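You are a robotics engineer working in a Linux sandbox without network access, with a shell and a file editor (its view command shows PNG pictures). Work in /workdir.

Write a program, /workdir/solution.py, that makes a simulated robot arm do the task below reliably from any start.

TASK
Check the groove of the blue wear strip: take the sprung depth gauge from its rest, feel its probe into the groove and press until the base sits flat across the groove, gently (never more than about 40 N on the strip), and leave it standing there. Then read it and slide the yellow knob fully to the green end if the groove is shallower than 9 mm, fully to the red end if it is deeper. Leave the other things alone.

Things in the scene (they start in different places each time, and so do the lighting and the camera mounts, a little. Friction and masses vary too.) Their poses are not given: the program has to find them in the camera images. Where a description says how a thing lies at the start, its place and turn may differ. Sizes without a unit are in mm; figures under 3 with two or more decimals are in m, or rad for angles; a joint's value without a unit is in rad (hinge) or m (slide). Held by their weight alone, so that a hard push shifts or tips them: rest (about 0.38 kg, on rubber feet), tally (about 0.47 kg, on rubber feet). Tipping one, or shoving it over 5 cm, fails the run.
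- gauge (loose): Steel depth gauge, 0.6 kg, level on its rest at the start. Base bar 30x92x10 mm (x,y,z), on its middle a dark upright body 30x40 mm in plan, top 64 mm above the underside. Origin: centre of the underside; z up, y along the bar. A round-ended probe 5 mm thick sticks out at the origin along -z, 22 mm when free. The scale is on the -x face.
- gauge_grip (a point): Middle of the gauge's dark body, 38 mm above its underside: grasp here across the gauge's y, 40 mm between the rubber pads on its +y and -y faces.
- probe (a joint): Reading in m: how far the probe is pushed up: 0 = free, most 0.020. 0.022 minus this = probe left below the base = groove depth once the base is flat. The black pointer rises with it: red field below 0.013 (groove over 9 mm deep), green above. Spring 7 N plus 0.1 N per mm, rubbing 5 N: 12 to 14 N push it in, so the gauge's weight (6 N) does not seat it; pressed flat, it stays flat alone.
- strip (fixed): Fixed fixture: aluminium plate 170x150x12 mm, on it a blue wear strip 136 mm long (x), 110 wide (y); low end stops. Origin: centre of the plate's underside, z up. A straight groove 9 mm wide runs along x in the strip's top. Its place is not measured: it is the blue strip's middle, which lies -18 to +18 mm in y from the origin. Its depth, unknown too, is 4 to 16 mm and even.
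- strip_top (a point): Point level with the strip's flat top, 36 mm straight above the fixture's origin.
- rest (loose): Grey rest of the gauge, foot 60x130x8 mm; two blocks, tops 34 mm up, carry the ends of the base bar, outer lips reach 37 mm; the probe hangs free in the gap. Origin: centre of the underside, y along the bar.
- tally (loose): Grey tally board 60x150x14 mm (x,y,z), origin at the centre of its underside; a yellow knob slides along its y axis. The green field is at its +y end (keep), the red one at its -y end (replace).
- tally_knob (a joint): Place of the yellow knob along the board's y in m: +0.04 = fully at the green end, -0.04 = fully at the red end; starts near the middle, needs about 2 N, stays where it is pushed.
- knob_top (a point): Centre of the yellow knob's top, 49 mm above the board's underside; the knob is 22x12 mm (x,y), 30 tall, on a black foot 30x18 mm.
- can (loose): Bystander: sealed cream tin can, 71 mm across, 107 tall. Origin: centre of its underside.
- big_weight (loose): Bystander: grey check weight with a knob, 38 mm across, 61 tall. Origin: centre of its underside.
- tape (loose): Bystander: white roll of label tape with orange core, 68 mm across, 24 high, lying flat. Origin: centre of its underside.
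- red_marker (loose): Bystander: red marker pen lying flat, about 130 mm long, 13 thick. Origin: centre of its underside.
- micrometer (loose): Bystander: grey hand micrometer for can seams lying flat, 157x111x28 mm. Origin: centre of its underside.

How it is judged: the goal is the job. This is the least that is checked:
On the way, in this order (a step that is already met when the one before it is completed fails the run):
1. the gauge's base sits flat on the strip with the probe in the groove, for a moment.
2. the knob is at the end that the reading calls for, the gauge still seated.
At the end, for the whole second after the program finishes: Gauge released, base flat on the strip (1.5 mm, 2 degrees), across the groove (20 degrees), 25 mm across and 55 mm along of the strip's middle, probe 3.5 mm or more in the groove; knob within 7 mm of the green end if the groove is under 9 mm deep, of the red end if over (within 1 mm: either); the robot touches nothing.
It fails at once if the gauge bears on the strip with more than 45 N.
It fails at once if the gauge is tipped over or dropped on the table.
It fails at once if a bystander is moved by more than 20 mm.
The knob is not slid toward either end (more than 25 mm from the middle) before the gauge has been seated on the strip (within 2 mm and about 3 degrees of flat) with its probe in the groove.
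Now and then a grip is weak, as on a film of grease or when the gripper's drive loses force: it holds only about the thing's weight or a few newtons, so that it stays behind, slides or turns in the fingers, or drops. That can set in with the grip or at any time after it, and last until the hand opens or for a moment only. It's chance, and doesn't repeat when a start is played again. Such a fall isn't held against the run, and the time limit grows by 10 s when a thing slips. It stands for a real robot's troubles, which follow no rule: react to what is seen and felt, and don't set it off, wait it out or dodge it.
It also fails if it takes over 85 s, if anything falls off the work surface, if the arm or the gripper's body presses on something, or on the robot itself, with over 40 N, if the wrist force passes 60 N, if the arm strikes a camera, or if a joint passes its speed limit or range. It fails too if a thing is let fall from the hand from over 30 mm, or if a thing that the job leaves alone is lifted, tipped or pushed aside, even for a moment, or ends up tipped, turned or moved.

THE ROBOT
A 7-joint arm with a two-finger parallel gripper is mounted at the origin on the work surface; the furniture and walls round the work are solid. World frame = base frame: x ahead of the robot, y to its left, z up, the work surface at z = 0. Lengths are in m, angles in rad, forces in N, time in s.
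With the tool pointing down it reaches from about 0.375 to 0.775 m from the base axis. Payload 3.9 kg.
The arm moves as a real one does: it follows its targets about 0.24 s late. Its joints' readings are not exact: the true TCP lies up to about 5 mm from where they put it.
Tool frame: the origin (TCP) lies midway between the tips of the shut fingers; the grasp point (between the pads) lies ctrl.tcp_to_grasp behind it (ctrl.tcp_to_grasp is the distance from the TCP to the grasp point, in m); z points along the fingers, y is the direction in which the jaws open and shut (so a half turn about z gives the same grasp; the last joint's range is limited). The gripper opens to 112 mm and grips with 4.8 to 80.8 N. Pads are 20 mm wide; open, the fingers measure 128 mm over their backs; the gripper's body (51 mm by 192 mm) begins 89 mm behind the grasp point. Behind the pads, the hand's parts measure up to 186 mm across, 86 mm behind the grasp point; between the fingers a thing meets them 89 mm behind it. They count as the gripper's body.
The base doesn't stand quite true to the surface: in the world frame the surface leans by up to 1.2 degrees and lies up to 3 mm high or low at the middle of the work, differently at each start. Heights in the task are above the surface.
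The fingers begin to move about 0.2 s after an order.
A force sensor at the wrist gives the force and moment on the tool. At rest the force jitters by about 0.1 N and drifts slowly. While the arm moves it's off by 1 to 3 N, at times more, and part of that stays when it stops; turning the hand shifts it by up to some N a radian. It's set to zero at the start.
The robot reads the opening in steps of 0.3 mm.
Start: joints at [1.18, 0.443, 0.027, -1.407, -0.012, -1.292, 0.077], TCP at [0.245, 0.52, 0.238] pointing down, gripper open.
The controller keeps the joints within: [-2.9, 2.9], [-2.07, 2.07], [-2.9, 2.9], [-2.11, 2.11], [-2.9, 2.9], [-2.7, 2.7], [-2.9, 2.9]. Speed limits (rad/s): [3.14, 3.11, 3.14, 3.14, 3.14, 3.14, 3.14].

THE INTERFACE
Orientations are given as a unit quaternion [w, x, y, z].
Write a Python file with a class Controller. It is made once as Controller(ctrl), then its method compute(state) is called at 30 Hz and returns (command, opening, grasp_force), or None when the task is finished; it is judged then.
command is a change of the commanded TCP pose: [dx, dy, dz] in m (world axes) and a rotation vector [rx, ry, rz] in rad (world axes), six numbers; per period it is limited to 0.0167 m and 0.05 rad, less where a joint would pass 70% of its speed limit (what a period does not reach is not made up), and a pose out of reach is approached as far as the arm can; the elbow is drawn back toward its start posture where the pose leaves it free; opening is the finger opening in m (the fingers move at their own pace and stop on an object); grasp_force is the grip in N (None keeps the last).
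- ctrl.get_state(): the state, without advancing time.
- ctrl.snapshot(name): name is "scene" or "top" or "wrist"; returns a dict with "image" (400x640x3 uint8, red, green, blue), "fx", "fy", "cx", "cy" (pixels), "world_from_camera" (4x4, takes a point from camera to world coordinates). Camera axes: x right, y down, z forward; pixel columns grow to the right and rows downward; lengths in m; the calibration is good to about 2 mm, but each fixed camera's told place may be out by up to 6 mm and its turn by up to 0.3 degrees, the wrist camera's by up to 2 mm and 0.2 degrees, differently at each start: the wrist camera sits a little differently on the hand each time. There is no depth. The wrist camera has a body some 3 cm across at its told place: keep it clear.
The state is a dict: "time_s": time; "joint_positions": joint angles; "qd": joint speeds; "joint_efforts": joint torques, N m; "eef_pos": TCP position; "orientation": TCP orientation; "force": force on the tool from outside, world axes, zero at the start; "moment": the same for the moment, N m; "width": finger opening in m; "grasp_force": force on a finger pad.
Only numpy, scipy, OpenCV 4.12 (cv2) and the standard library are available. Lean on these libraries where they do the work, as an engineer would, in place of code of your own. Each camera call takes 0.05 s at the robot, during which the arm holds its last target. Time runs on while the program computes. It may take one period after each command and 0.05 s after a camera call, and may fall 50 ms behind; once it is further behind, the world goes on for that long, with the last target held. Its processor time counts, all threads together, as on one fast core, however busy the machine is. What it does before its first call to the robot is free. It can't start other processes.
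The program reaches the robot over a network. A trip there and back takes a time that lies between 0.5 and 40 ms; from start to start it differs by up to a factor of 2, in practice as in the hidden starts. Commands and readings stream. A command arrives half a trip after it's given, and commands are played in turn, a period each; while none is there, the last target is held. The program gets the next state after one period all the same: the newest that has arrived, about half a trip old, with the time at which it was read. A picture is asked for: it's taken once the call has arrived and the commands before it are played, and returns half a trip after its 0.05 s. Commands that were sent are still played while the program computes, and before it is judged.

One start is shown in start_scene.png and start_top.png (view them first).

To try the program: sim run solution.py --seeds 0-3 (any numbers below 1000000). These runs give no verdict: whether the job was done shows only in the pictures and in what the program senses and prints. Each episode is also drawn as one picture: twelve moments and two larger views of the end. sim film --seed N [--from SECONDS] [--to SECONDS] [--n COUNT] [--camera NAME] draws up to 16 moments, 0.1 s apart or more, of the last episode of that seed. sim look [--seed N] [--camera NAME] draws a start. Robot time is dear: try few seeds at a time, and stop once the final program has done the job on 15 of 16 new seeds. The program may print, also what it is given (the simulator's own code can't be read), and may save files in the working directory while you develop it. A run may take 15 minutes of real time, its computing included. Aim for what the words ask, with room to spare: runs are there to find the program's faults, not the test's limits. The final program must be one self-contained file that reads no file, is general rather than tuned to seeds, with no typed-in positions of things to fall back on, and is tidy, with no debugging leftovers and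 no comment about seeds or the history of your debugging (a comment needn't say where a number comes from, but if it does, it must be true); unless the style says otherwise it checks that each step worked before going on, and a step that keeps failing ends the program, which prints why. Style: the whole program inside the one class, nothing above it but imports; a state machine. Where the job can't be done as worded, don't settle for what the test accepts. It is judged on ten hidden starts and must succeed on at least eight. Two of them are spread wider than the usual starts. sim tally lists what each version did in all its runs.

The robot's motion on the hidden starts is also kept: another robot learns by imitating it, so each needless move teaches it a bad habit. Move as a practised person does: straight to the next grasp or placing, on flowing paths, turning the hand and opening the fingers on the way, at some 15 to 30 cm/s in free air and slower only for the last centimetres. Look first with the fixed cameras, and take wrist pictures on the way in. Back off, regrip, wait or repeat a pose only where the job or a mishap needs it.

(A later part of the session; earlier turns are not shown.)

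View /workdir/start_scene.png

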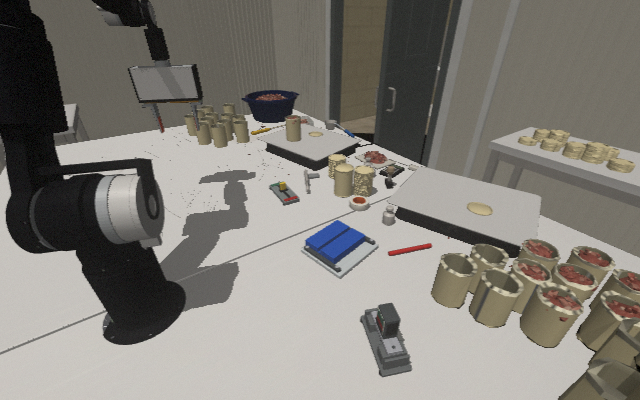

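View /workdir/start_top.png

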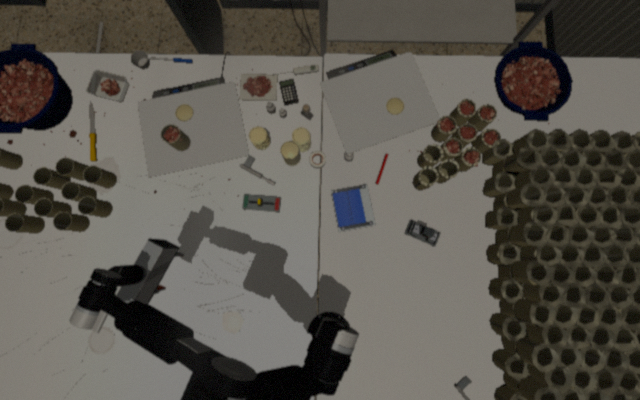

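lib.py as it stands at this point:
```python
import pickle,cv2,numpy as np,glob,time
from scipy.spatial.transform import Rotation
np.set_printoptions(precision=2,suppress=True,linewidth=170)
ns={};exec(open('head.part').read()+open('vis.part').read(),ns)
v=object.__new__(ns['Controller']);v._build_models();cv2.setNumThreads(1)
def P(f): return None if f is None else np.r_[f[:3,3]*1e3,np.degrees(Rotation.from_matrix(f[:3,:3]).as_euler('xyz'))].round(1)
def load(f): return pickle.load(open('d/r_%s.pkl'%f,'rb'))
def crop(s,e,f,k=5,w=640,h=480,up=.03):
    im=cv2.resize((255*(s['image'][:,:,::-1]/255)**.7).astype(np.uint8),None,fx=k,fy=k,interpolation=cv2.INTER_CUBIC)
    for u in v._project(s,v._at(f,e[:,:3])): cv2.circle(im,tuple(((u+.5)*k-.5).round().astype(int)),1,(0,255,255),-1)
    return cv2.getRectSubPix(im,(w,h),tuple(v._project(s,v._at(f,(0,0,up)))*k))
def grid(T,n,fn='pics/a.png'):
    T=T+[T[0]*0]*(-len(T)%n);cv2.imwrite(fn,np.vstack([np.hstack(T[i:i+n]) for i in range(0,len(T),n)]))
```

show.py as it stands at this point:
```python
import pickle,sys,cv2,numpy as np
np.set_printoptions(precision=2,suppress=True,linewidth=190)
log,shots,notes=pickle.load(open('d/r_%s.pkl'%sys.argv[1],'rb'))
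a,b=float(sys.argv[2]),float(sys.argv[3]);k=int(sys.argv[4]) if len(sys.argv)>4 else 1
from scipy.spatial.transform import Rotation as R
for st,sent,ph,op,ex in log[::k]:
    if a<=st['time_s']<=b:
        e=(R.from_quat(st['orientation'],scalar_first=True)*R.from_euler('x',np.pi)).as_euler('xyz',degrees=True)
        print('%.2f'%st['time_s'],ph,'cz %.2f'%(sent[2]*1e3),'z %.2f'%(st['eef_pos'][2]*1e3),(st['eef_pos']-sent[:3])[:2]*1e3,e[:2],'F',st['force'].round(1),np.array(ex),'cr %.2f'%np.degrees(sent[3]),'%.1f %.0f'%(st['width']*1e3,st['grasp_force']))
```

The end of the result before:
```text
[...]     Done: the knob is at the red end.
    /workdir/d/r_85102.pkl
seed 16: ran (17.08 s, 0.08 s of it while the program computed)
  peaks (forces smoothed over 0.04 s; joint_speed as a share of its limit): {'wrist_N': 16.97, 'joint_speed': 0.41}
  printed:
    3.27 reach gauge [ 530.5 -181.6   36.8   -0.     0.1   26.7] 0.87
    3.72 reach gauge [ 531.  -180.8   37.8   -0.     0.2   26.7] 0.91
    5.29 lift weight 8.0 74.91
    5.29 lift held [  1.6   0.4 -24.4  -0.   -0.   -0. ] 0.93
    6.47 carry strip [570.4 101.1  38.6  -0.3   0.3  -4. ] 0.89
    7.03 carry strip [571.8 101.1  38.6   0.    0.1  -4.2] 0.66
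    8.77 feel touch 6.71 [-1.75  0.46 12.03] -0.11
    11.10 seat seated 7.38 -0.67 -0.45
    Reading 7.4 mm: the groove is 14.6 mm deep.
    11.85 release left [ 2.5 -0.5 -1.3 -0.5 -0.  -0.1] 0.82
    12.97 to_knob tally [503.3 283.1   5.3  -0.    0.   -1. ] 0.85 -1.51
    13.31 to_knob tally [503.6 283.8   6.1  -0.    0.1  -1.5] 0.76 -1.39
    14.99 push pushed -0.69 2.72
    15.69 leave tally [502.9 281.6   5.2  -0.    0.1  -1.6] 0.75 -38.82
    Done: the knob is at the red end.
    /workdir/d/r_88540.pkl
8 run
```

```bash
cd /workdir; cat > pk.py <<'E'
from lib import *
import sys
for f in sys.argv[1:]:
    log,shots,notes=load(f);d={}
    for st,sent,ph,op,ex in log: d[ph]=max(d.get(ph,0),np.linalg.norm(st['force']))
    print(f,{k:round(x) for k,x in d.items() if x>9})
E
python3 pk.py 87196 95519 76590 73352 85102 98130; python3 show.py 95519 3.2 3.9 1; python3 show.py 85102 7.3 8.2 1;  python3 - <<'E'
from lib import *
T=[]
for f in ('87196','85102'):
    log,shots,notes=load(f)
    v.state=log[0][0];cfh=np.linalg.inv(shots[2][3]['world_from_camera'])@v._hand_frame()
    for n,ph,t,i,a in notes:
        s=shots[i][3]
        if n=='held': hd=a[0];T.append(crop(s,v.gauge_edges,s['world_from_camera']@cfh@hd,4,620,480))
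        if n=='slid?' and ph=='seat':T.append(crop(s,v.gauge_edges,s['world_from_camera']@cfh@hd,4,620,480))
    for n,ph,t,i,a in [x for x in notes if x[0]=='strip'][1:2]: T.append(crop(shots[i][3],v.strip_edges,a[0],4,620,480,0))
grid(T,3)
E
```

View /workdir/pics/a.png

```text
87196 {'lift': 11, 'carry': 12, 'seat': 41, 'release': 31}
95519 {'lift': 11, 'seat': 48, 'release': 38}
76590 {'lift': 20, 'seat': 30, 'release': 37}
73352 {'lift': 16, 'seat': 21, 'release': 31}
85102 {'seat': 21, 'release': 32}
98130 {'seat': 16, 'release': 23}
3.23 grip cz 60.72 z 61.77 [0.02 0.77] [ 0.1  -0.06] F [0.  0.6 0.1] [0 0] cr 0.00 65.0 0
3.26 grip cz 62.72 z 61.67 [-0.06  0.86] [ 0.11 -0.04] F [ 0.1  0.6 -0.1] [0 0] cr 0.00 61.4 0
3.29 grip cz 62.72 z 61.56 [-0.14  0.94] [ 0.12 -0.03] F [-0.1  0.6 -0.1] [0 0] cr 0.00 57.5 0
3.33 grip cz 62.72 z 61.46 [-0.23  1.01] [ 0.13 -0.02] F [0.2 0.5 0. ] [0 0] cr 0.00 53.3 0
3.36 grip cz 62.72 z 61.39 [-0.29  1.03] [ 0.13 -0.01] F [ 0.   0.7 -0.3] [0 0] cr 0.00 49.4 0
3.39 grip cz 62.72 z 61.36 [-0.19  0.9 ] [ 0.1  -0.02] F [0.1 0.4 0.1] [0 0] cr 0.00 45.2 0
3.42 grip cz 62.72 z 61.36 [-0.06  0.77] [ 0.07 -0.03] F [-0.2  0.5  0.2] [0 0] cr 0.00 40.9 0
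3.46 lift cz 63.61 z 61.35 [0.02 0.63] [ 0.04 -0.04] F [-1.   1.3  1.1] [0 0] cr 0.00 39.7 30
3.49 lift cz 65.39 z 61.33 [0.03 0.63] [ 0.03 -0.04] F [-2.1  0.8  4. ] [0 0] cr 0.00 39.7 30
3.52 lift cz 68.05 z 61.32 [0.06 0.63] [ 0.01 -0.04] F [-3.1  0.9  6.4] [0 0] cr 0.00 39.7 30
3.56 lift cz 71.61 z 61.31 [0.09 0.63] [ 0.   -0.04] F [-4.   0.7  9. ] [0 0] cr 0.00 39.7 30
3.59 lift cz 76.05 z 61.30 [0.14 0.62] [-0.01 -0.04] F [-3.5  1.  10. ] [0 0] cr 0.00 39.7 30
3.62 lift cz 81.39 z 61.30 [0.1  0.61] [-0.03 -0.03] F [-2.2  2.3  9.4] [0 0] cr 0.00 39.7 30
3.66 lift cz 87.61 z 61.34 [0.06 0.6 ] [-0.05 -0.03] F [0.3 3.3 3.2] [0 0] cr 0.00 39.7 30
3.69 lift cz 94.45 z 61.55 [-0.32  0.2 ] [-0.11  0.02] F [ 1.2  0.8 -7.2] [0 0] cr 0.00 39.7 30
3.73 lift cz 100.59 z 62.29 [-1.38 -0.68] [-0.24  0.17] F [ 0.5  0.8 -6.2] [0 0] cr 0.00 39.7 30
3.76 lift cz 106.02 z 63.70 [-2.77 -1.75] [-0.38  0.35] F [ 0.2  0.1 -7.1] [0 0] cr 0.00 39.7 30
3.79 lift cz 110.74 z 66.08 [-3.95 -2.54] [-0.48  0.51] F [-0.6  0.1 -7.7] [0 0] cr 0.00 39.7 75
3.83 lift cz 114.74 z 69.59 [-4.3  -2.69] [-0.49  0.58] F [-0.5 -0.5 -8.3] [0 0] cr 0.00 39.7 75
3.86 carry cz 119.62 z 74.08 [-3.85 -2.3 ] [-0.43  0.55] F [ 1.1 -0.9 -7.8] [0 0] cr 0.00 39.7 75
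7.32 seat cz 51.49 z 59.09 [0.36 0.01] [ 0.  -0.1] F [-2.6  0.4  7.1] [12.65  0.13] cr -0.00 39.7 75
7.35 seat cz 51.23 z 58.32 [0.37 0.02] [-0.  -0.1] F [-2.   0.9  6.8] [12.42  0.05] cr -0.00 39.7 75
7.38 seat cz 50.99 z 57.54 [0.38 0.04] [-0.   -0.11] F [-2.1  0.4  7.1] [12.67  0.09] cr -0.00 39.7 75
7.42 seat cz 50.77 z 56.80 [0.39 0.06] [-0.   -0.11] F [-1.9  0.8  6.7] [12.33  0.04] cr -0.00 39.7 75
7.45 seat cz 50.56 z 56.10 [0.4  0.07] [-0.   -0.11] F [-2.2  0.8  7.3] [12.83  0.03] cr -0.00 39.7 75
7.48 seat cz 50.36 z 55.48 [0.41 0.08] [-0.   -0.11] F [-2.   0.8  7.3] [12.84  0.02] cr -0.00 39.7 75
7.52 seat cz 50.17 z 54.92 [0.41 0.1 ] [-0.   -0.11] F [-2.1  0.8  7. ] [12.63  0.02] cr -0.00 39.7 75
7.55 seat cz 49.99 z 54.43 [0.42 0.1 ] [-0.   -0.11] F [-2.4  0.8  7.8] [13.39  0.03] cr -0.00 39.7 75
7.58 seat cz 49.82 z 54.00 [0.43 0.11] [-0.   -0.11] F [-2.4  0.7  7. ] [12.61  0.05] cr -0.00 39.7 75
7.62 seat cz 49.67 z 53.63 [0.43 0.11] [-0.   -0.11] F [-2.1  0.6  7.5] [13.04  0.06] cr -0.00 39.7 75
7.65 seat cz 49.52 z 53.29 [0.44 0.12] [-0.   -0.11] F [-2.4  0.7  7.5] [13.08  0.07] cr -0.00 39.7 75
7.68 seat cz 53.10 z 53.12 [0.51 0.11] [-0.   -0.11] F [-2.9  2.  16.1] [21.68 -0.02] cr -0.00 39.7 75
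7.72 seat cz 53.10 z 53.10 [0.53 0.1 ] [-0.01 -0.11] F [-3.7  2.3 18.6] [24.21 -0.04] cr -0.00 39.7 75
7.75 seat cz 53.58 z 53.08 [0.56 0.1 ] [-0.01 -0.1 ] F [-4.2  2.7 20.6] [24.21 -0.04] cr -0.01 39.7 75
7.78 release cz 53.58 z 53.06 [0.58 0.09] [-0.01 -0.1 ] F [-5.   2.8 22.7] [24.21 -0.04] cr -0.01 39.7 75
7.89 release cz 53.58 z 53.02 [0.65 0.06] [-0.02 -0.09] F [-6.7  3.8 28.6] [24.21 -0.04] cr -0.01 39.7 75
7.92 release cz 53.58 z 53.01 [0.68 0.05] [-0.03 -0.09] F [-7.1  4.  30.2] [24.21 -0.04] cr -0.01 39.7 75
7.96 release cz 53.58 z 53.01 [0.69 0.04] [-0.03 -0.08] F [-7.7  4.4 31. ] [24.21 -0.04] cr -0.01 39.7 75
7.99 release cz 53.58 z 52.93 [0.88 0.05] [-0.03 -0.11] F [-0.9  1.5  6.1] [24.21 -0.04] cr -0.01 40.0 2
8.03 release cz 53.58 z 52.73 [0.74 0.1 ] [-0.03 -0.09] F [-1.   0.2  0.7] [24.21 -0.04] cr -0.01 42.4 0
8.06 release cz 54.46 z 52.57 [0.61 0.14] [-0.03 -0.07] F [-1.3  0.3 -0.4] [24.21 -0.04] cr -0.01 45.5 0
8.09 release cz 56.24 z 52.56 [0.64 0.14] [-0.03 -0.07] F [-0.4  0.3  0.5] [24.21 -0.04] cr -0.01 49.4 0
8.12 release cz 58.91 z 52.55 [0.69 0.11] [-0.03 -0.07] F [-0.   0.   0.5] [24.21 -0.04] cr -0.01 53.3 0
8.16 release cz 62.46 z 52.50 [0.67 0.08] [-0.03 -0.06] F [-0.5 -0.1  0.3] [24.21 -0.04] cr -0.01 57.2 0
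8.19 release cz 66.91 z 52.49 [0.73 0.05] [-0.04 -0.06] F [ 0.1 -0.3  0.7] [24.21 -0.04] cr -0.01 61.4 0
```

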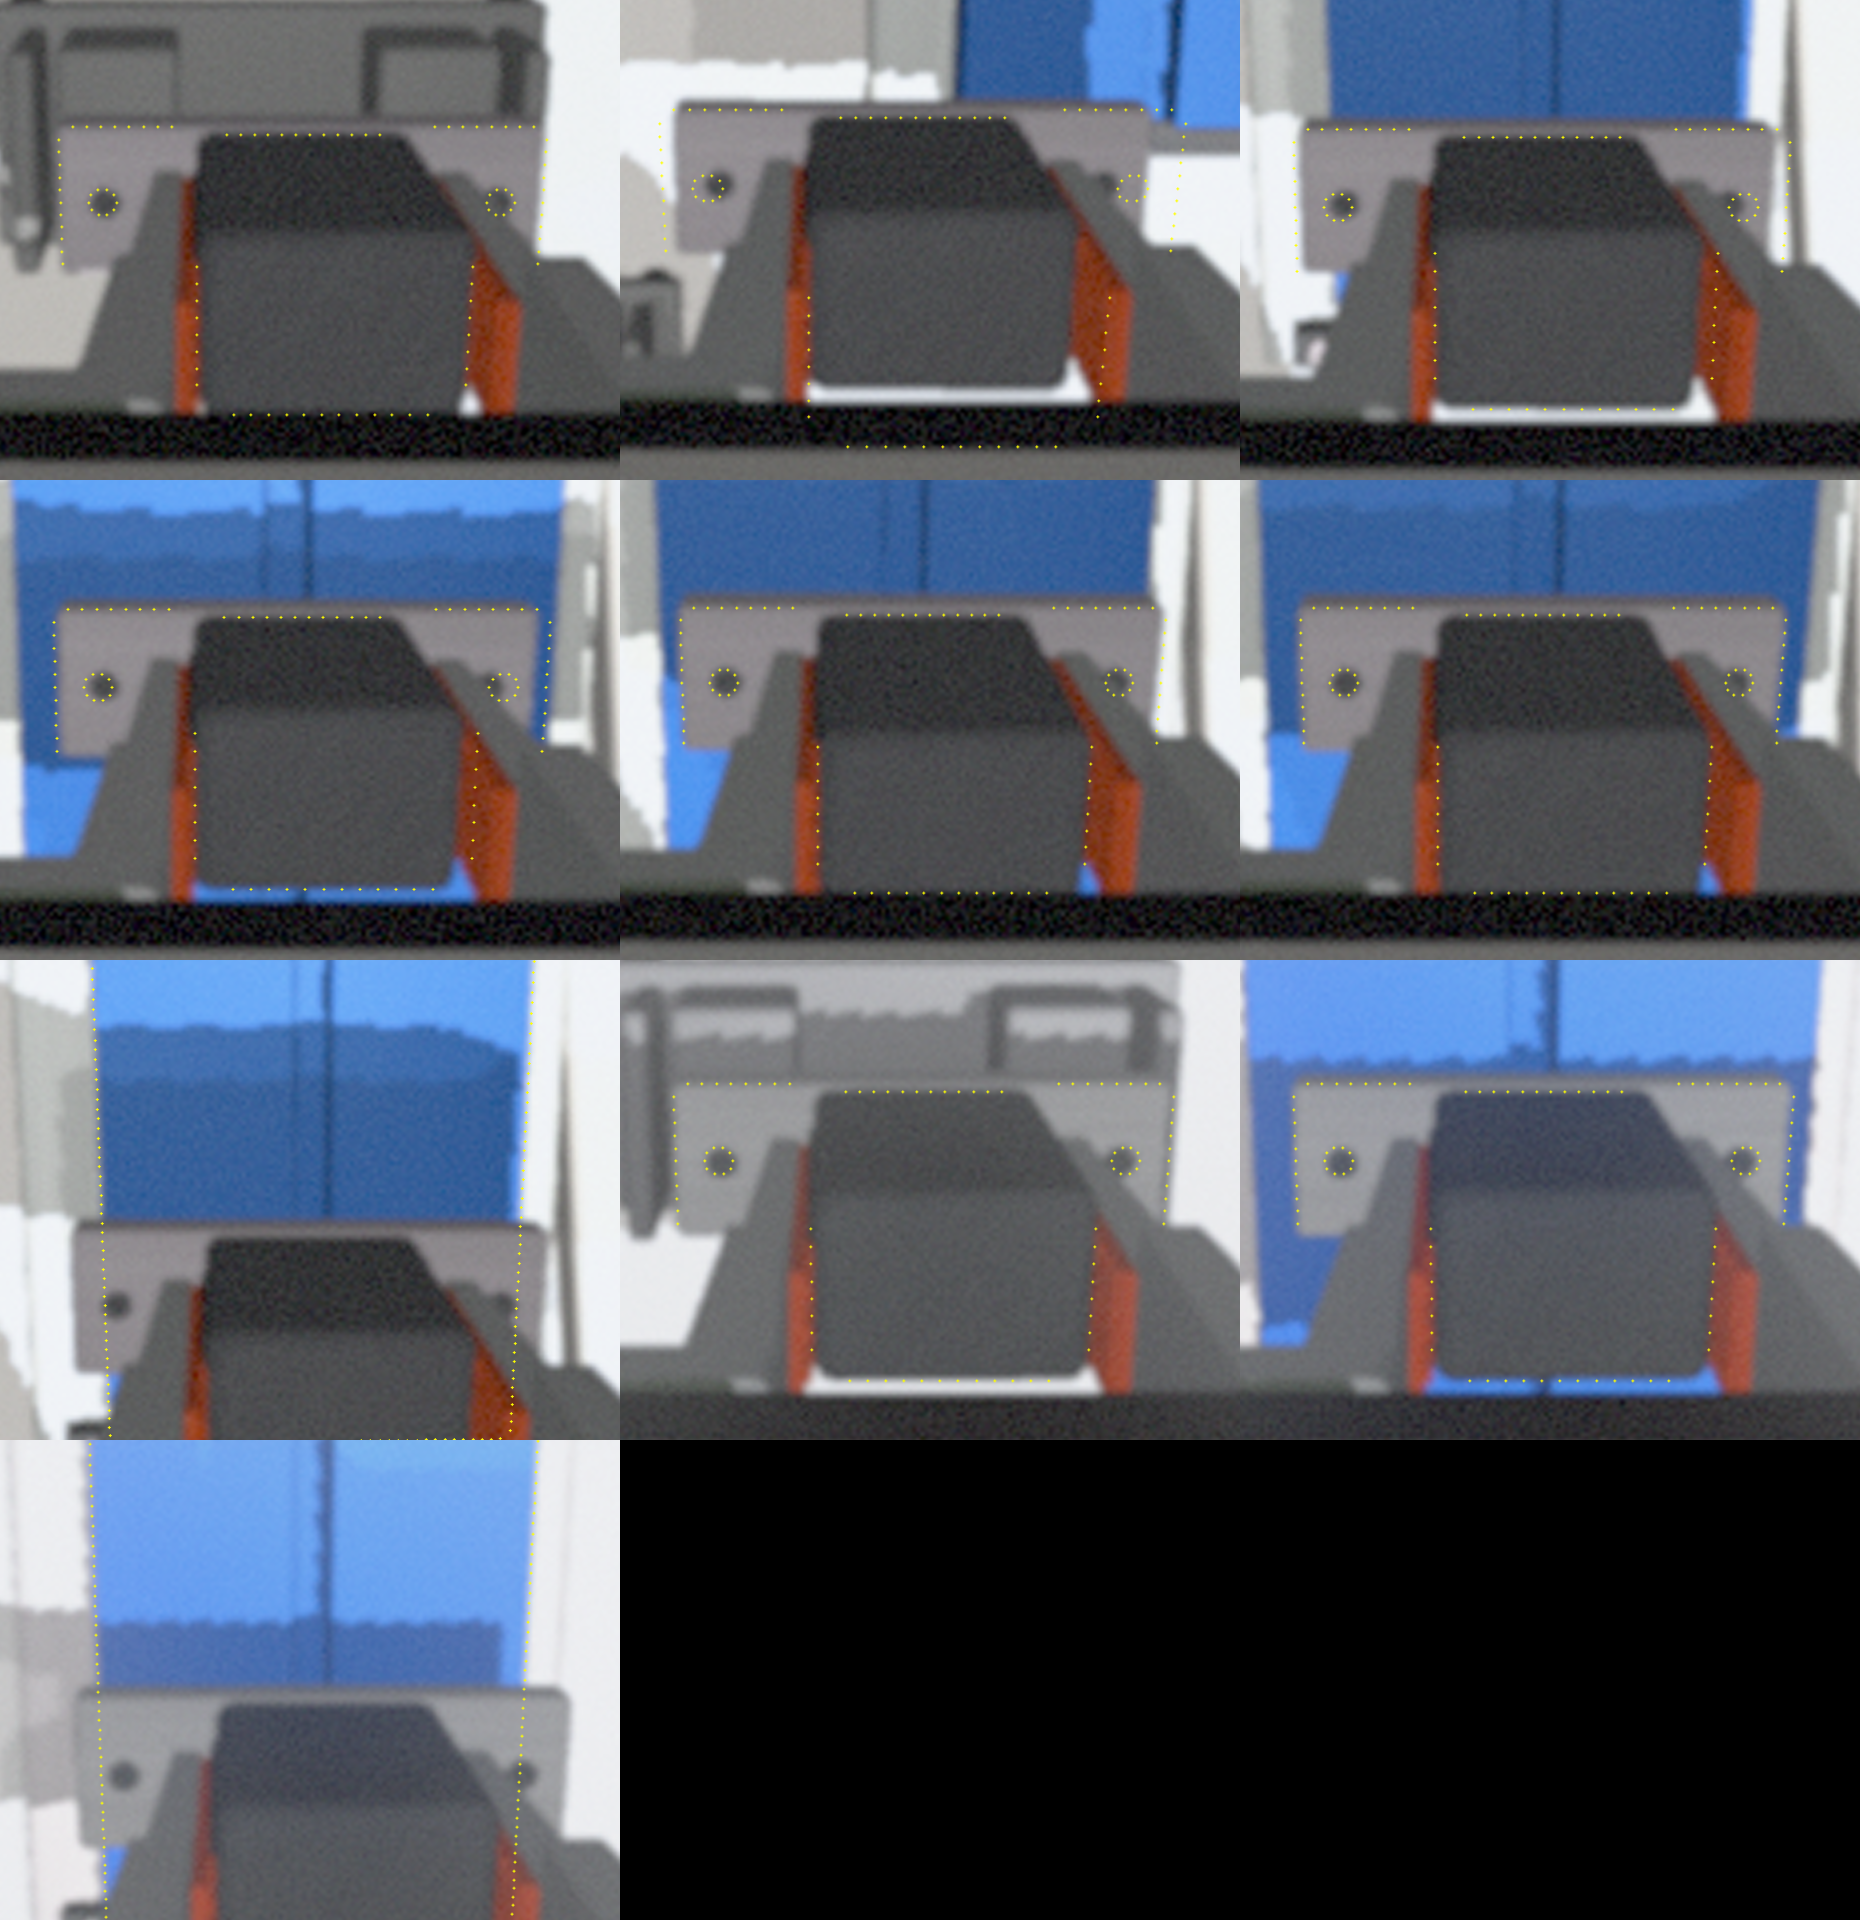

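```bash
cd /workdir; python3 show.py 95519 8.5 9.6 1|cut -c1-112; echo; python3 show.py 76590 7.2 8.0 1|cut -c1-112; echo; python3 show.py 73352 7.7 8.45 1|cut -c1-112;echo;  python3 show.py 87196 6.5 11.5 3|cut -c1-112
```

```bash
cd /workdir; cat > id.py <<'E'
from lib import *
from scipy.optimize import least_squares
from scipy.signal import lfilter
for f in ('95519','76590','73352','85102','98130','26959','88540','87196'):
    log,shots,notes=load(f)
    t=np.array([l[0]['time_s'] for l in log]);c=np.array([l[1][:3] for l in log]);p=np.array([l[0]['eef_pos'] for l in log]);ph=np.array([l[2] or '' for l in log])
    tt=np.arange(t[0],t[-1],.005)
    def sim(x):
        u=np.stack([np.interp(tt-x[0],t,c[:,k]) for k in range(3)],1);u0=u[0].copy();u=u-u0
        for tau in x[1:3]:
            a=np.exp(-.005/tau);u=lfilter([1-a],[1,-a],u,axis=0)
        return np.stack([np.interp(t,tt,u[:,k]) for k in range(3)],1)+u0
    m=np.isin(ph,['reach','carry','to_knob','leave'])
    r=least_squares(lambda x:(sim(x)-p)[m].ravel()*1e3,[.1,.1,.05],bounds=(.001,1),loss='soft_l1')
    e=(p-sim(r.x))[:,2]*1e3
    print(f,r.x.round(3)*1000,np.std(r.fun).round(2))
    F=np.array([l[0]['force'][2] for l in log]);J=np.array([l[0]['joint_efforts'] for l in log])
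    i=np.where(ph=='seat')[0];i=np.arange(i[0]-12,i[-1]+10)
    if f in('95519','76590','88540'):
        for k in i[::2 if f!='88540' else 4]: print('   %.2f e %.2f F %.1f'%(t[k],e[k],F[k]),J[k].round(1))
E
python3 id.py
```

```text
8.50 seat cz 59.11 z 62.45 [0.51 0.22] [-0.01 -0.12] F [-2.7  1.9  7.3] [13.21  0.16] cr 0.00 39.7 75
8.53 seat cz 58.96 z 62.28 [0.51 0.22] [-0.01 -0.12] F [-2.8  1.9  7.6] [13.44  0.15] cr 0.00 39.7 75
8.57 seat cz 58.81 z 62.12 [0.51 0.22] [-0.01 -0.12] F [-2.8  1.6  7.5] [13.37  0.18] cr 0.00 39.7 75
8.60 seat cz 58.66 z 61.96 [0.51 0.22] [-0.01 -0.12] F [-2.7  1.6  7.9] [13.8  0.2] cr 0.00 39.7 75
8.63 seat cz 58.51 z 61.80 [0.51 0.21] [-0.01 -0.12] F [-2.6  1.8  7.9] [13.79  0.18] cr 0.00 39.7 75
8.67 seat cz 60.05 z 61.70 [0.54 0.21] [-0.01 -0.12] F [-2.7  1.8 10.7] [16.53  0.27] cr 0.00 39.7 75
8.70 seat cz 60.03 z 61.66 [0.57 0.21] [-0.01 -0.12] F [-3.   2.  13.5] [19.32  0.38] cr 0.03 39.7 75
8.73 seat cz 60.02 z 61.62 [0.59 0.21] [-0.01 -0.11] F [-3.6  2.3 15.7] [21.62  0.44] cr 0.05 39.7 75
8.77 seat cz 60.03 z 61.59 [0.62 0.22] [-0.01 -0.11] F [-4.   2.6 18.1] [24.02  0.51] cr 0.07 39.7 75
8.80 seat cz 60.07 z 61.57 [0.65 0.22] [-0.01 -0.1 ] F [-4.7  2.7 20.2] [26.09  0.59] cr 0.10 39.7 75
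8.83 seat cz 60.15 z 61.55 [0.69 0.23] [-0.01 -0.1 ] F [-5.5  3.1 22.6] [28.42  0.63] cr 0.12 39.7 75
8.87 seat cz 60.33 z 61.53 [0.73 0.22] [-0.  -0.1] F [-6.2  3.6 25.5] [31.4   0.65] cr 0.14 39.7 75
8.90 seat cz 60.60 z 61.51 [0.76 0.19] [ 0.   -0.09] F [-7.3  4.2 28.9] [34.81  0.65] cr 0.17 39.7 75
8.93 seat cz 60.99 z 61.49 [0.79 0.16] [ 0.01 -0.09] F [-8.6  4.5 32.7] [38.59  0.69] cr 0.19 39.7 75
8.97 seat cz 61.39 z 61.47 [0.83 0.11] [ 0.02 -0.09] F [-9.7  5.3 37. ] [42.85  0.68] cr 0.21 39.7 75
9.00 seat cz 61.79 z 61.46 [0.98 0.01] [ 0.03 -0.1 ] F [-8.2  4.8 38.7] [44.54  0.71] cr 0.24 39.7 75
9.03 seat cz 62.19 z 61.44 [ 1.07 -0.08] [ 0.03 -0.1 ] F [-7.9  5.3 41.2] [47.12  0.69] cr 0.26 39.7 75
9.07 seat cz 62.59 z 61.42 [ 1.13 -0.16] [ 0.04 -0.11] F [-8.7  5.6 45. ] [50.82  0.67] cr 0.28 39.7 75
9.10 seat cz 62.99 z 61.41 [ 1.12 -0.22] [ 0.06 -0.09] F [-7.8  5.7 47.3] [53.15  0.64] cr 0.28 39.7 75
9.13 seat cz 63.39 z 61.41 [ 1.13 -0.27] [ 0.07 -0.09] F [-6.9  5.4 46. ] [51.91  0.6 ] cr 0.28 39.7 75
9.17 seat cz 61.94 z 61.44 [ 1.13 -0.27] [ 0.09 -0.09] F [-6.7  4.9 39.8] [51.91  0.6 ] cr 0.09 39.7 75
9.20 release cz 61.94 z 61.46 [ 1.12 -0.27] [ 0.11 -0.09] F [-6.3  4.6 36.9] [51.91  0.6 ] cr 0.09 39.7 75
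9.31 release cz 61.94 z 61.48 [ 1.17 -0.3 ] [ 0.13 -0.08] F [-5.9  4.2 32.3] [51.91  0.6 ] cr 0.09 39.7 75
9.34 release cz 61.94 z 61.48 [ 1.19 -0.31] [ 0.12 -0.07] F [-6.3  4.1 32.5] [51.91  0.6 ] cr 0.09 39.7 75
9.38 release cz 61.94 z 61.48 [ 1.21 -0.32] [ 0.1  -0.06] F [-6.5  4.  32.3] [51.91  0.6 ] cr 0.09 39.7 75
9.41 release cz 61.94 z 61.41 [ 1.34 -0.29] [ 0.09 -0.08] F [-2.   1.7 10. ] [51.91  0.6 ] cr 0.09 40.0 3
9.44 release cz 61.94 z 61.02 [ 0.88 -0.11] [ 0.11 -0.03] F [-1.7  0.7 -0.7] [51.91  0.6 ] cr 0.09 42.4 0
9.47 release cz 62.83 z 60.72 [0.48 0.04] [0.12 0.02] F [-1.7  1.3 -1.9] [51.91  0.6 ] cr 0.09 45.5 0
9.51 release cz 64.61 z 60.61 [0.29 0.12] [0.12 0.04] F [-0.6  1.2  0.6] [51.91  0.6 ] cr 0.09 49.4 0
9.54 release cz 67.28 z 60.47 [0.09 0.15] [0.12 0.07] F [-0.5  0.7  0.1] [51.91  0.6 ] cr 0.09 53.3 0
9.57 release cz 70.83 z 60.36 [-0.03  0.15] [0.12 0.09] F [-0.4  0.9 -0.3] [51.91  0.6 ] cr 0.09 57.2 0

7.20 seat cz 54.20 z 57.12 [0.56 0.41] [ 0.03 -0.11] F [-2.3  0.9  7.7] [13.49  0.02] cr 0.00 39.7 75
7.23 seat cz 54.05 z 56.95 [0.56 0.41] [ 0.03 -0.11] F [-2.6  0.9  9.1] [14.9   0.06] cr 0.00 39.7 75
7.27 seat cz 55.73 z 56.89 [0.56 0.4 ] [ 0.03 -0.1 ] F [-3.6  1.1 15.7] [21.49  0.17] cr 0.03 39.7 75
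7.30 seat cz 55.72 z 56.89 [0.57 0.41] [ 0.03 -0.1 ] F [-4.1  1.  16.6] [22.34  0.26] cr 0.05 39.7 75
7.33 seat cz 55.71 z 56.88 [0.56 0.42] [ 0.04 -0.1 ] F [-4.3  1.  17.3] [23.1  0.3] cr 0.07 39.7 75
7.37 seat cz 55.72 z 56.88 [0.57 0.43] [ 0.04 -0.1 ] F [-4.4  1.1 18.1] [23.89  0.29] cr 0.10 39.7 75
7.40 seat cz 55.73 z 56.87 [0.57 0.44] [ 0.04 -0.09] F [-4.7  1.3 18.9] [24.66  0.28] cr 0.12 39.7 75
7.43 seat cz 55.74 z 56.87 [0.58 0.44] [ 0.04 -0.09] F [-4.9  1.3 19.5] [25.3  0.3] cr 0.14 39.7 75
7.47 seat cz 55.77 z 56.87 [0.59 0.45] [ 0.04 -0.09] F [-5.2  1.5 20.6] [26.33  0.31] cr 0.17 39.7 75
7.50 seat cz 55.83 z 56.86 [0.59 0.46] [ 0.05 -0.09] F [-5.5  1.9 21.9] [27.66  0.29] cr 0.19 39.7 75
7.53 seat cz 55.92 z 56.85 [0.61 0.46] [ 0.05 -0.08] F [-5.8  2.1 23.2] [29.01  0.29] cr 0.21 39.7 75
7.57 seat cz 56.07 z 56.84 [0.62 0.46] [ 0.06 -0.08] F [-6.2  2.4 25. ] [30.75  0.29] cr 0.21 39.7 75
7.60 seat cz 56.28 z 56.83 [0.62 0.46] [ 0.07 -0.07] F [-6.6  1.6 27.2] [32.97  0.26] cr 0.21 39.7 75
7.63 seat cz 57.32 z 56.82 [0.62 0.46] [ 0.08 -0.07] F [-7.2  2.6 29.5] [32.97  0.26] cr 0.08 39.7 75
7.67 release cz 57.32 z 56.81 [0.62 0.45] [ 0.1  -0.06] F [-7.6  2.9 31.7] [32.97  0.26] cr 0.08 39.7 75
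7.78 release cz 57.32 z 56.79 [0.63 0.44] [ 0.11 -0.05] F [-8.5  3.3 35.8] [32.97  0.26] cr 0.08 39.7 75
7.81 release cz 57.32 z 56.79 [0.63 0.45] [ 0.11 -0.05] F [-8.4  3.3 35.8] [32.97  0.26] cr 0.08 39.7 75
7.84 release cz 57.32 z 56.79 [0.63 0.45] [ 0.11 -0.05] F [-8.6  3.4 35.8] [32.97  0.26] cr 0.08 39.7 75
7.88 release cz 57.32 z 56.73 [0.72 0.47] [ 0.12 -0.07] F [-4.   1.2 13.6] [32.97  0.26] cr 0.08 40.0 5
7.91 release cz 57.32 z 56.58 [0.55 0.34] [ 0.11 -0.05] F [-1.2 -0.7  0.7] [32.97  0.26] cr 0.08 42.4 0
7.94 release cz 58.21 z 56.48 [0.4  0.31] [ 0.1  -0.04] F [-1.8 -0.  -0.9] [32.97  0.26] cr 0.08 45.5 0
7.97 release cz 59.99 z 56.51 [0.44 0.34] [ 0.1  -0.04] F [-0.1  0.6  0.5] [32.97  0.26] cr 0.08 49.4 0

7.70 seat cz 67.34 z 70.73 [0.57 0.34] [-0.01 -0.13] F [-2.2  1.1  7.1] [13.02  0.1 ] cr 0.00 39.7 75
7.73 seat cz 67.19 z 70.56 [0.58 0.34] [-0.01 -0.13] F [-2.4  1.3  7.2] [13.06  0.09] cr 0.00 39.7 75
7.77 seat cz 67.04 z 70.40 [0.58 0.34] [-0.01 -0.13] F [-2.4  1.2  7.3] [13.23  0.1 ] cr 0.00 39.7 75
7.80 seat cz 66.89 z 70.24 [0.58 0.34] [-0.01 -0.13] F [-2.6  1.2  7.3] [13.21  0.1 ] cr 0.00 39.7 75
7.83 seat cz 66.74 z 70.08 [0.59 0.34] [-0.01 -0.13] F [-2.5  1.3  7.4] [13.26  0.09] cr 0.00 39.7 75
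7.87 seat cz 66.59 z 69.92 [0.59 0.34] [-0.01 -0.13] F [-2.6  1.4  7.6] [13.53  0.07] cr 0.00 39.7 75
7.90 seat cz 66.44 z 69.77 [0.59 0.33] [-0.01 -0.13] F [-2.4  1.2  7.7] [13.56  0.1 ] cr 0.00 39.7 75
7.93 seat cz 66.29 z 69.61 [0.59 0.34] [-0.01 -0.13] F [-2.3  1.4  7.6] [13.48  0.09] cr 0.00 39.7 75
7.97 seat cz 66.14 z 69.46 [0.6  0.34] [-0.01 -0.13] F [-2.1  1.3  7.4] [13.34  0.09] cr 0.00 39.7 75
8.00 seat cz 65.99 z 69.31 [0.6  0.33] [-0.01 -0.13] F [-2.1  1.6  7.5] [13.42  0.07] cr 0.00 39.7 75
8.03 seat cz 67.55 z 69.18 [0.62 0.33] [-0.01 -0.14] F [-2.4  1.9 10.6] [16.53  0.06] cr 0.00 39.7 75
8.07 seat cz 67.53 z 69.16 [0.64 0.33] [-0.01 -0.13] F [-3.5  2.1 14.5] [20.41  0.09] cr 0.00 39.7 75
8.10 seat cz 67.54 z 69.15 [0.67 0.32] [-0.01 -0.13] F [-4.7  2.2 17.3] [23.19  0.12] cr 0.00 39.7 75
8.13 seat cz 69.63 z 69.13 [0.71 0.32] [-0.01 -0.12] F [-5.8  2.7 20.2] [23.19  0.12] cr -0.01 39.7 75
8.17 release cz 69.63 z 69.13 [0.79 0.29] [-0.01 -0.13] F [-5.3  2.5 21.3] [23.19  0.12] cr -0.01 39.7 75
8.28 release cz 69.63 z 69.10 [1.02 0.16] [-0.04 -0.12] F [-5.5  2.8 27.2] [23.19  0.12] cr -0.01 39.7 75
8.32 release cz 69.63 z 69.09 [1.06 0.15] [-0.04 -0.12] F [-6.1  2.9 29. ] [23.19  0.12] cr -0.01 39.7 75
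8.35 release cz 69.63 z 69.08 [1.08 0.14] [-0.04 -0.12] F [-6.7  3.2 30.6] [23.19  0.12] cr -0.01 39.7 75
8.38 release cz 69.63 z 68.85 [1.18 0.15] [-0.05 -0.13] F [2.7 0.  0.3] [23.19  0.12] cr -0.01 40.6 0
8.42 release cz 69.63 z 68.71 [0.94 0.15] [-0.04 -0.1 ] F [ 0.1 -0.2  1.6] [23.19  0.12] cr -0.01 43.0 0
8.45 release cz 70.52 z 68.49 [0.74 0.14] [-0.04 -0.07] F [-0.9  0.2 -1. ] [23.19  0.12] cr -0.01 46.4 0

6.53 seat cz 66.36 z 75.10 [0.33 2.26] [-0.03 -3.04] F [-1.3 -1.5  5.7] [11.81 -0.09] cr -0.00 39.7 75
6.63 seat cz 63.86 z 73.24 [0.53 2.52] [-0.03 -3.12] F [-1.  -1.7  6.6] [12.68 -0.16] cr -0.00 39.7 75
6.73 seat cz 61.36 z 70.86 [0.68 2.58] [-0.   -3.15] F [-1.3 -2.   7.3] [13.42 -0.07] cr -0.00 39.7 75
6.83 seat cz 58.86 z 68.41 [0.81 2.6 ] [ 0.01 -3.17] F [-0.8 -1.7  6.7] [12.77 -0.02] cr -0.00 39.7 75
6.93 seat cz 57.46 z 65.96 [0.92 2.61] [ 0.02 -3.19] F [-0.9 -1.2  6.9] [12.96 -0.1 ] cr -0.00 39.7 75
7.03 seat cz 66.90 z 64.90 [1.41 2.51] [ 0.02 -3.23] F [-6.  -1.9 34.5] [40.61  0.71] cr 0.05 39.7 75
7.13 seat cz 68.10 z 64.84 [1.58 2.5 ] [ 0.02 -3.23] F [-7.5 -1.9 38.2] [44.31  0.97] cr 0.12 39.7 75
7.23 seat cz 69.30 z 64.84 [1.8  2.57] [ 0.02 -3.24] F [-6.3 -1.2 38.1] [44.23  1.07] cr 0.19 39.7 75
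7.33 seat cz 69.71 z 65.10 [1.67 2.66] [ 0.05 -3.21] F [-2.2 -1.3 17.8] [23.93  0.67] cr 0.26 39.7 75
7.43 seat cz 69.52 z 65.28 [1.52 2.71] [ 0.08 -3.16] F [ 0.8 -1.2  5.7] [11.78  0.35] cr 0.30 39.7 75
7.53 seat cz 69.22 z 65.43 [1.17 2.75] [ 0.12 -3.08] F [ 1.4  0.1 -2.2] [3.91 0.09] cr 0.30 39.7 75
7.63 seat cz 68.92 z 66.32 [0.27 2.45] [ 0.17 -2.93] F [ 0.8  0.3 -2.9] [3.18 0.05] cr 0.30 39.7 75
7.73 seat cz 68.62 z 67.50 [-0.15  1.8 ] [ 0.24 -2.91] F [ 0.5  0.6 -3.1] [2.99 0.03] cr 0.30 39.7 75
7.83 seat cz 68.32 z 68.41 [-0.13  1.02] [ 0.26 -2.95] F [-0.1  0.4 -3.2] [2.91 0.03] cr 0.30 39.7 75
7.93 seat cz 68.02 z 68.83 [-0.03  0.59] [ 0.28 -2.98] F [ 0.2  0.3 -3.2] [2.9  0.03] cr 0.30 39.7 75
8.03 seat cz 67.72 z 68.92 [-0.02  0.38] [ 0.28 -2.98] F [ 0.4  0.6 -3.1] [2.97 0.  ] cr 0.30 39.7 75
8.13 seat cz 67.42 z 68.86 [-0.06  0.26] [ 0.28 -2.97] F [ 0.5  0.9 -2.2] [3.85 0.01] cr 0.30 39.7 75
8.23 seat cz 67.12 z 68.79 [-0.09  0.24] [ 0.28 -2.96] F [ 0.8  0.9 -1.1] [5.   0.04] cr 0.30 39.7 75
8.33 seat cz 66.82 z 68.70 [-0.13  0.23] [ 0.27 -2.95] F [1.2 1.2 0.8] [6.92 0.05] cr 0.30 39.7 75
8.43 seat cz 66.52 z 68.58 [-0.07  0.23] [ 0.27 -2.96] F [0.6 1.1 3.8] [9.93 0.08] cr 0.30 39.7 75
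8.53 seat cz 66.22 z 68.43 [0.01 0.23] [ 0.28 -2.98] F [-0.3  1.3  7. ] [13.05  0.07] cr 0.30 39.7 75
8.63 seat cz 65.92 z 68.26 [0.03 0.23] [ 0.29 -2.99] F [-0.3  1.3  7. ] [13.06  0.05] cr 0.30 39.7 75
8.73 seat cz 65.62 z 68.06 [0.05 0.23] [ 0.29 -2.99] F [-0.2  1.1  7. ] [13.07  0.08] cr 0.30 39.7 75
8.83 seat cz 65.32 z 67.86 [0.06 0.24] [ 0.29 -3.  ] F [-0.4  1.1  7.3] [13.36  0.07] cr 0.30 39.7 75
8.93 seat cz 65.02 z 67.67 [0.07 0.24] [ 0.3  -3.01] F [-0.6  0.9  7.2] [13.29  0.1 ] cr 0.30 39.7 75
9.03 seat cz 64.72 z 67.48 [0.09 0.24] [ 0.3  -3.01] F [-0.7  0.9  7. ] [13.1   0.11] cr 0.30 39.7 75
9.13 seat cz 64.42 z 67.30 [0.1  0.24] [ 0.3  -3.02] F [-0.6  1.2  7.2] [13.26  0.07] cr 0.30 39.7 75
9.23 seat cz 64.12 z 67.11 [0.11 0.24] [ 0.31 -3.03] F [-0.8  1.   7.2] [13.33  0.09] cr 0.30 39.7 75
9.33 seat cz 63.82 z 66.94 [0.12 0.24] [ 0.31 -3.04] F [-0.6  1.   7.5] [13.58  0.08] cr 0.30 39.7 75
9.43 seat cz 63.52 z 66.77 [0.13 0.25] [ 0.32 -3.05] F [-0.9  1.   7.3] [13.37  0.07] cr 0.30 39.7 75
9.53 seat cz 63.22 z 66.60 [0.15 0.25] [ 0.32 -3.05] F [-1.   0.7  7.4] [13.44  0.1 ] cr 0.30 39.7 75
9.63 seat cz 62.92 z 66.44 [0.16 0.25] [ 0.33 -3.06] F [-0.9  0.8  7.5] [13.55  0.1 ] cr 0.30 39.7 75
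9.73 seat cz 62.62 z 66.28 [0.17 0.25] [ 0.33 -3.07] F [-0.9  0.8  7.5] [13.58  0.08] cr 0.30 39.7 75
9.83 seat cz 62.32 z 66.12 [0.18 0.25] [ 0.34 -3.08] F [-1.2  0.8  7.6] [13.68  0.09] cr 0.30 39.7 75
9.93 seat cz 62.02 z 65.96 [0.2  0.25] [ 0.34 -3.09] F [-1.2  0.8  7.3] [13.41  0.05] cr 0.30 39.7 75
10.03 seat cz 61.72 z 65.81 [0.21 0.26] [ 0.35 -3.1 ] F [-1.2  0.6  7.4] [13.44  0.08] cr 0.30 39.7 75
10.13 seat cz 61.42 z 65.66 [0.22 0.26] [ 0.35 -3.11] F [-1.1  0.8  7.3] [13.4   0.03] cr 0.30 39.7 75
10.23 seat cz 61.12 z 65.51 [0.23 0.26] [ 0.36 -3.12] F [-1.1  0.6  7.2] [13.28  0.06] cr 0.30 39.7 75
10.33 seat cz 60.82 z 65.37 [0.24 0.26] [ 0.36 -3.13] F [-1.4  0.6  7.2] [13.32  0.06] cr 0.30 39.7 75
10.43 seat cz 60.52 z 65.23 [0.25 0.26] [ 0.37 -3.14] F [-1.5  0.7  7.1] [13.22  0.04] cr 0.30 39.7 75
10.53 seat cz 60.22 z 65.11 [0.28 0.26] [ 0.37 -3.14] F [-1.7  0.7  8.2] [14.33  0.04] cr 0.30 39.7 75
10.63 seat cz 60.87 z 65.05 [0.32 0.26] [ 0.37 -3.15] F [-2.3  0.5 10.5] [16.63  0.13] cr 0.33 39.7 75
10.73 seat cz 60.91 z 65.00 [0.37 0.27] [ 0.38 -3.16] F [-2.7  0.4 12.9] [19.01  0.2 ] cr 0.40 39.7 75
10.83 seat cz 60.98 z 64.97 [0.4  0.29] [ 0.38 -3.15] F [-3.1  0.3 14.2] [20.33  0.25] cr 0.47 39.7 75
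10.93 seat cz 61.08 z 64.92 [0.46 0.29] [ 0.41 -3.14] F [-3.8  0.7 16.7] [22.75  0.28] cr 0.54 39.7 75
11.03 seat cz 61.25 z 64.87 [0.54 0.27] [ 0.43 -3.13] F [-4.6  1.3 20.1] [26.21  0.27] cr 0.61 39.7 75
11.13 seat cz 61.61 z 64.81 [0.63 0.25] [ 0.46 -3.12] F [-5.1  1.9 23.6] [29.73  0.25] cr 0.63 39.7 75
11.32 release cz 65.30 z 64.89 [0.79 0.14] [ 0.51 -3.12] F [-3.5  1.5 14.8] [29.73  0.25] cr 0.48 39.7 75
11.42 release cz 65.30 z 65.03 [0.89 0.14] [ 0.52 -3.14] F [-0.4  0.1  0.9] [29.73  0.25] cr 0.48 40.0 0
```

```text
95519 [143.  79.  79.] 2.32
   7.27 e 0.79 F -6.5 [ -9.6 -21.8   2.8   6.5  -2.7   1.4   0.5]
   7.33 e 0.68 F -6.3 [ -9.6 -21.4   2.8   6.4  -2.7   1.4   0.5]
   7.40 e 0.59 F -5.9 [ -9.6 -21.5   2.8   6.4  -2.7   1.4   0.5]
   7.47 e 0.52 F -5.4 [ -9.7 -21.8   2.8   6.4  -2.7   1.4   0.5]
   7.53 e 0.45 F -5.0 [ -9.8 -21.9   2.7   6.4  -2.7   1.5   0.5]
   7.60 e 0.43 F -5.5 [ -9.9 -22.    2.7   6.4  -2.7   1.4   0.5]
   7.67 e 0.56 F 4.2 [-10.  -20.7   2.9   5.4  -2.5   1.7   0.5]
   7.73 e 1.37 F 7.0 [-10.4 -15.1   3.5   3.6  -2.5   2.5   0.5]
   7.80 e 1.72 F 7.3 [-10.3 -15.4   3.5   4.2  -2.5   2.4   0.5]
   7.87 e 1.80 F 7.0 [-10.3 -15.9   3.5   4.2  -2.5   2.4   0.5]
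   7.93 e 1.84 F 6.8 [-10.2 -16.5   3.4   4.2  -2.5   2.4   0.5]
   8.00 e 1.91 F 7.3 [-10.2 -17.    3.4   4.2  -2.5   2.4   0.5]
   8.07 e 1.97 F 7.0 [-10.2 -17.    3.4   4.1  -2.5   2.4   0.5]
   8.13 e 2.00 F 7.2 [-10.2 -16.9   3.5   4.1  -2.5   2.4   0.5]
   8.20 e 2.01 F 7.6 [-10.2 -16.7   3.5   4.1  -2.5   2.4   0.5]
   8.27 e 2.00 F 7.2 [-10.2 -16.6   3.5   4.   -2.5   2.4   0.5]
   8.33 e 1.99 F 7.6 [-10.2 -16.5   3.5   4.   -2.5   2.4   0.5]
   8.40 e 1.98 F 7.3 [-10.2 -16.5   3.5   4.   -2.5   2.4   0.5]
   8.47 e 1.97 F 7.3 [-10.2 -16.4   3.5   4.   -2.5   2.4   0.5]
   8.53 e 1.96 F 7.6 [-10.2 -16.4   3.5   4.   -2.5   2.4   0.5]
   8.60 e 1.95 F 7.9 [-10.2 -16.3   3.5   4.   -2.5   2.4   0.5]
   8.67 e 2.00 F 10.7 [-10.2 -16.    3.6   3.6  -2.5   2.5   0.5]
   8.73 e 2.23 F 15.7 [-10.4 -15.8   3.9   2.5  -2.6   2.9   0.5]
   8.80 e 2.45 F 20.2 [-10.7 -18.6   4.1   2.1  -2.6   2.8   0.5]
   8.87 e 2.27 F 25.5 [-11.1 -20.8   4.3   2.   -2.6   2.7   0.5]
   8.93 e 1.95 F 32.7 [-11.5 -22.7   4.6   1.9  -2.6   2.4   0.5]
   9.00 e 1.69 F 38.7 [-11.8 -24.8   4.9   2.   -2.5   2.2   0.5]
   9.07 e 1.40 F 45.0 [-12.  -27.8   5.    2.2  -2.5   1.8   0.5]
   9.13 e 1.01 F 46.0 [-12.3 -29.1   5.    2.7  -2.4   1.6   0.5]
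   9.20 e 0.52 F 36.9 [-11.6 -32.6   4.8   3.3  -2.3   1.1   0.5]
   9.34 e -0.64 F 32.5 [-10.7 -35.1   4.4   2.4  -2.2   0.8   0.5]
   9.41 e -0.74 F 10.0 [-11.1 -35.7   4.6   1.8  -2.4   1.    0.5]
   9.47 e -1.37 F -1.9 [ -9.9 -36.3   3.2   4.8  -2.5   1.1   0.5]
   9.54 e -1.56 F 0.1 [ -9.7 -40.8   3.3   4.8  -2.5   1.    0.5]
76590 [147.  79.  78.] 2.3
   6.07 e 0.61 F -5.4 [ -9.5 -14.3   2.7   5.    1.2   1.4  -0.5]
   6.13 e 0.55 F -5.5 [ -9.5 -14.4   2.7   4.9   1.2   1.4  -0.5]
   6.20 e 0.50 F -5.5 [ -9.6 -14.4   2.6   4.8   1.2   1.4  -0.5]
   6.27 e 0.47 F -5.8 [ -9.6 -14.5   2.6   4.7   1.2   1.4  -0.5]
   6.33 e 0.43 F -6.1 [ -9.7 -14.5   2.5   4.6   1.2   1.3  -0.5]
   6.40 e 0.41 F -5.7 [ -9.7 -14.6   2.5   4.6   1.2   1.3  -0.5]
   6.47 e 0.62 F 6.4 [ -9.9 -11.8   2.9   2.7   1.3   1.8  -0.5]
   6.53 e 1.10 F 6.6 [-10.1  -9.2   3.3   2.4   1.3   2.2  -0.5]
   6.60 e 1.24 F 6.9 [-10.1  -9.6   3.2   2.7   1.3   2.2  -0.5]
   6.67 e 1.28 F 6.8 [-10.  -10.1   3.1   2.6   1.3   2.1  -0.5]
   6.73 e 1.34 F 6.8 [ -9.9 -10.8   3.1   2.6   1.3   2.1  -0.5]
   6.80 e 1.43 F 6.5 [ -9.9 -11.2   3.    2.5   1.3   2.1  -0.5]
   6.87 e 1.49 F 7.0 [ -9.9 -11.1   3.    2.5   1.3   2.1  -0.5]
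   6.93 e 1.52 F 7.4 [ -9.9 -10.9   3.    2.4   1.3   2.1  -0.5]
   7.00 e 1.52 F 7.5 [ -9.9 -10.8   3.1   2.4   1.3   2.1  -0.5]
   7.07 e 1.52 F 7.5 [ -9.9 -10.7   3.1   2.4   1.3   2.1  -0.5]
   7.13 e 1.51 F 7.6 [-10.  -10.7   3.1   2.4   1.3   2.1  -0.5]
   7.20 e 1.49 F 7.7 [-10.  -10.6   3.1   2.4   1.3   2.1  -0.5]
   7.27 e 1.61 F 15.7 [-10.   -8.8   3.4   1.8   1.3   2.4  -0.5]
   7.33 e 1.91 F 17.3 [-10.2  -6.8   3.7   1.3   1.3   2.7  -0.5]
   7.40 e 2.20 F 18.9 [-10.3  -9.7   3.7   1.4   1.3   2.7  -0.5]
   7.47 e 2.05 F 20.6 [-10.7 -12.1   3.7   1.4   1.3   2.5  -0.5]
   7.53 e 1.72 F 23.2 [-11.  -14.1   3.7   1.3   1.4   2.4  -0.5]
   7.60 e 1.45 F 27.2 [-11.1 -15.9   3.9   1.    1.3   2.4  -0.5]
   7.67 e 1.25 F 31.7 [-11.3 -17.8   4.    0.7   1.3   2.3  -0.5]
   7.81 e 0.72 F 35.8 [ -9.6 -22.5   3.3   1.8   0.8   1.6  -0.3]
   7.88 e 0.19 F 13.6 [ -8.8 -23.7   3.    2.3   0.5   1.2  -0.1]
   7.94 e -0.39 F -0.9 [ -8.5 -24.5   2.9   3.2   0.3   0.9   0. ]
   8.01 e -0.56 F 0.6 [ -8.2 -27.5   3.    3.2  -0.1   0.6   0.3]
73352 [141.  80.  80.] 2.35
85102 [143.  78.  78.] 2.14
98130 [143.  85.  71.] 2.16
26959 [148.  80.  80.] 2.05
88540 [185. 112.   1.] 2.2
   8.37 e 0.38 F -5.7 [ -9.7 -24.3   2.9   6.9  -2.7   1.4   0.5]
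   8.50 e 0.42 F -6.3 [ -9.6 -24.3   3.    6.8  -2.7   1.4   0.5]
   8.63 e 0.44 F -5.7 [ -9.5 -24.4   3.    6.8  -2.7   1.5   0.5]
   8.77 e 1.12 F 6.2 [ -9.8 -21.2   3.4   4.4  -2.5   2.    0.5]
   8.90 e 2.11 F 6.5 [-10.  -16.8   3.6   4.7  -2.5   2.5   0.5]
   9.03 e 2.27 F 6.8 [ -9.9 -18.3   3.7   4.7  -2.5   2.5   0.5]
   9.17 e 2.05 F 6.9 [ -9.9 -18.9   3.7   4.6  -2.5   2.5   0.5]
   9.30 e 2.04 F 7.0 [ -9.9 -18.6   3.7   4.6  -2.5   2.5   0.5]
   9.43 e 2.03 F 6.9 [ -9.9 -18.6   3.7   4.6  -2.5   2.5   0.5]
   9.57 e 2.03 F 7.1 [ -9.9 -18.5   3.7   4.6  -2.5   2.5   0.5]
   9.70 e 2.04 F 7.1 [ -9.9 -18.5   3.7   4.6  -2.5   2.5   0.5]
   9.83 e 2.04 F 7.2 [ -9.9 -18.5   3.8   4.6  -2.5   2.5   0.5]
   9.97 e 2.16 F 10.3 [-10.1 -17.6   3.8   3.8  -2.4   2.5   0.5]
   10.10 e 2.67 F 16.0 [-10.5 -17.6   4.1   2.8  -2.3   2.9   0.4]
   10.23 e 2.56 F 16.2 [-10.1 -20.    4.2   2.6  -2.2   2.6   0.4]
   10.37 e 2.22 F 15.9 [-10.2 -20.8   4.3   2.6  -2.2   2.4   0.4]
   10.50 e 2.10 F 12.5 [ -9.4 -21.    4.2   2.6  -2.2   2.2   0.5]
   10.63 e 2.05 F 9.6 [ -8.3 -20.7   3.9   2.7  -2.3   2.    0.5]
   10.77 e 2.06 F 8.6 [ -7.2 -20.1   3.7   2.7  -2.6   1.8   0.5]
   10.90 e 2.11 F 10.7 [ -7.7 -19.3   3.5   3.   -2.5   1.9   0.5]
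   11.03 e 2.37 F 13.3 [ -8.7 -20.    4.    2.8  -2.4   1.9   0.5]
   11.25 e 2.06 F 12.3 [-11.3 -27.1   4.6   3.7  -2.    1.    0.5]
   11.38 e 0.14 F 0.6 [ -9.3 -32.2   3.6   5.4  -2.2   0.2   0.6]
87196 [154.  77.  77.] 2.24
```

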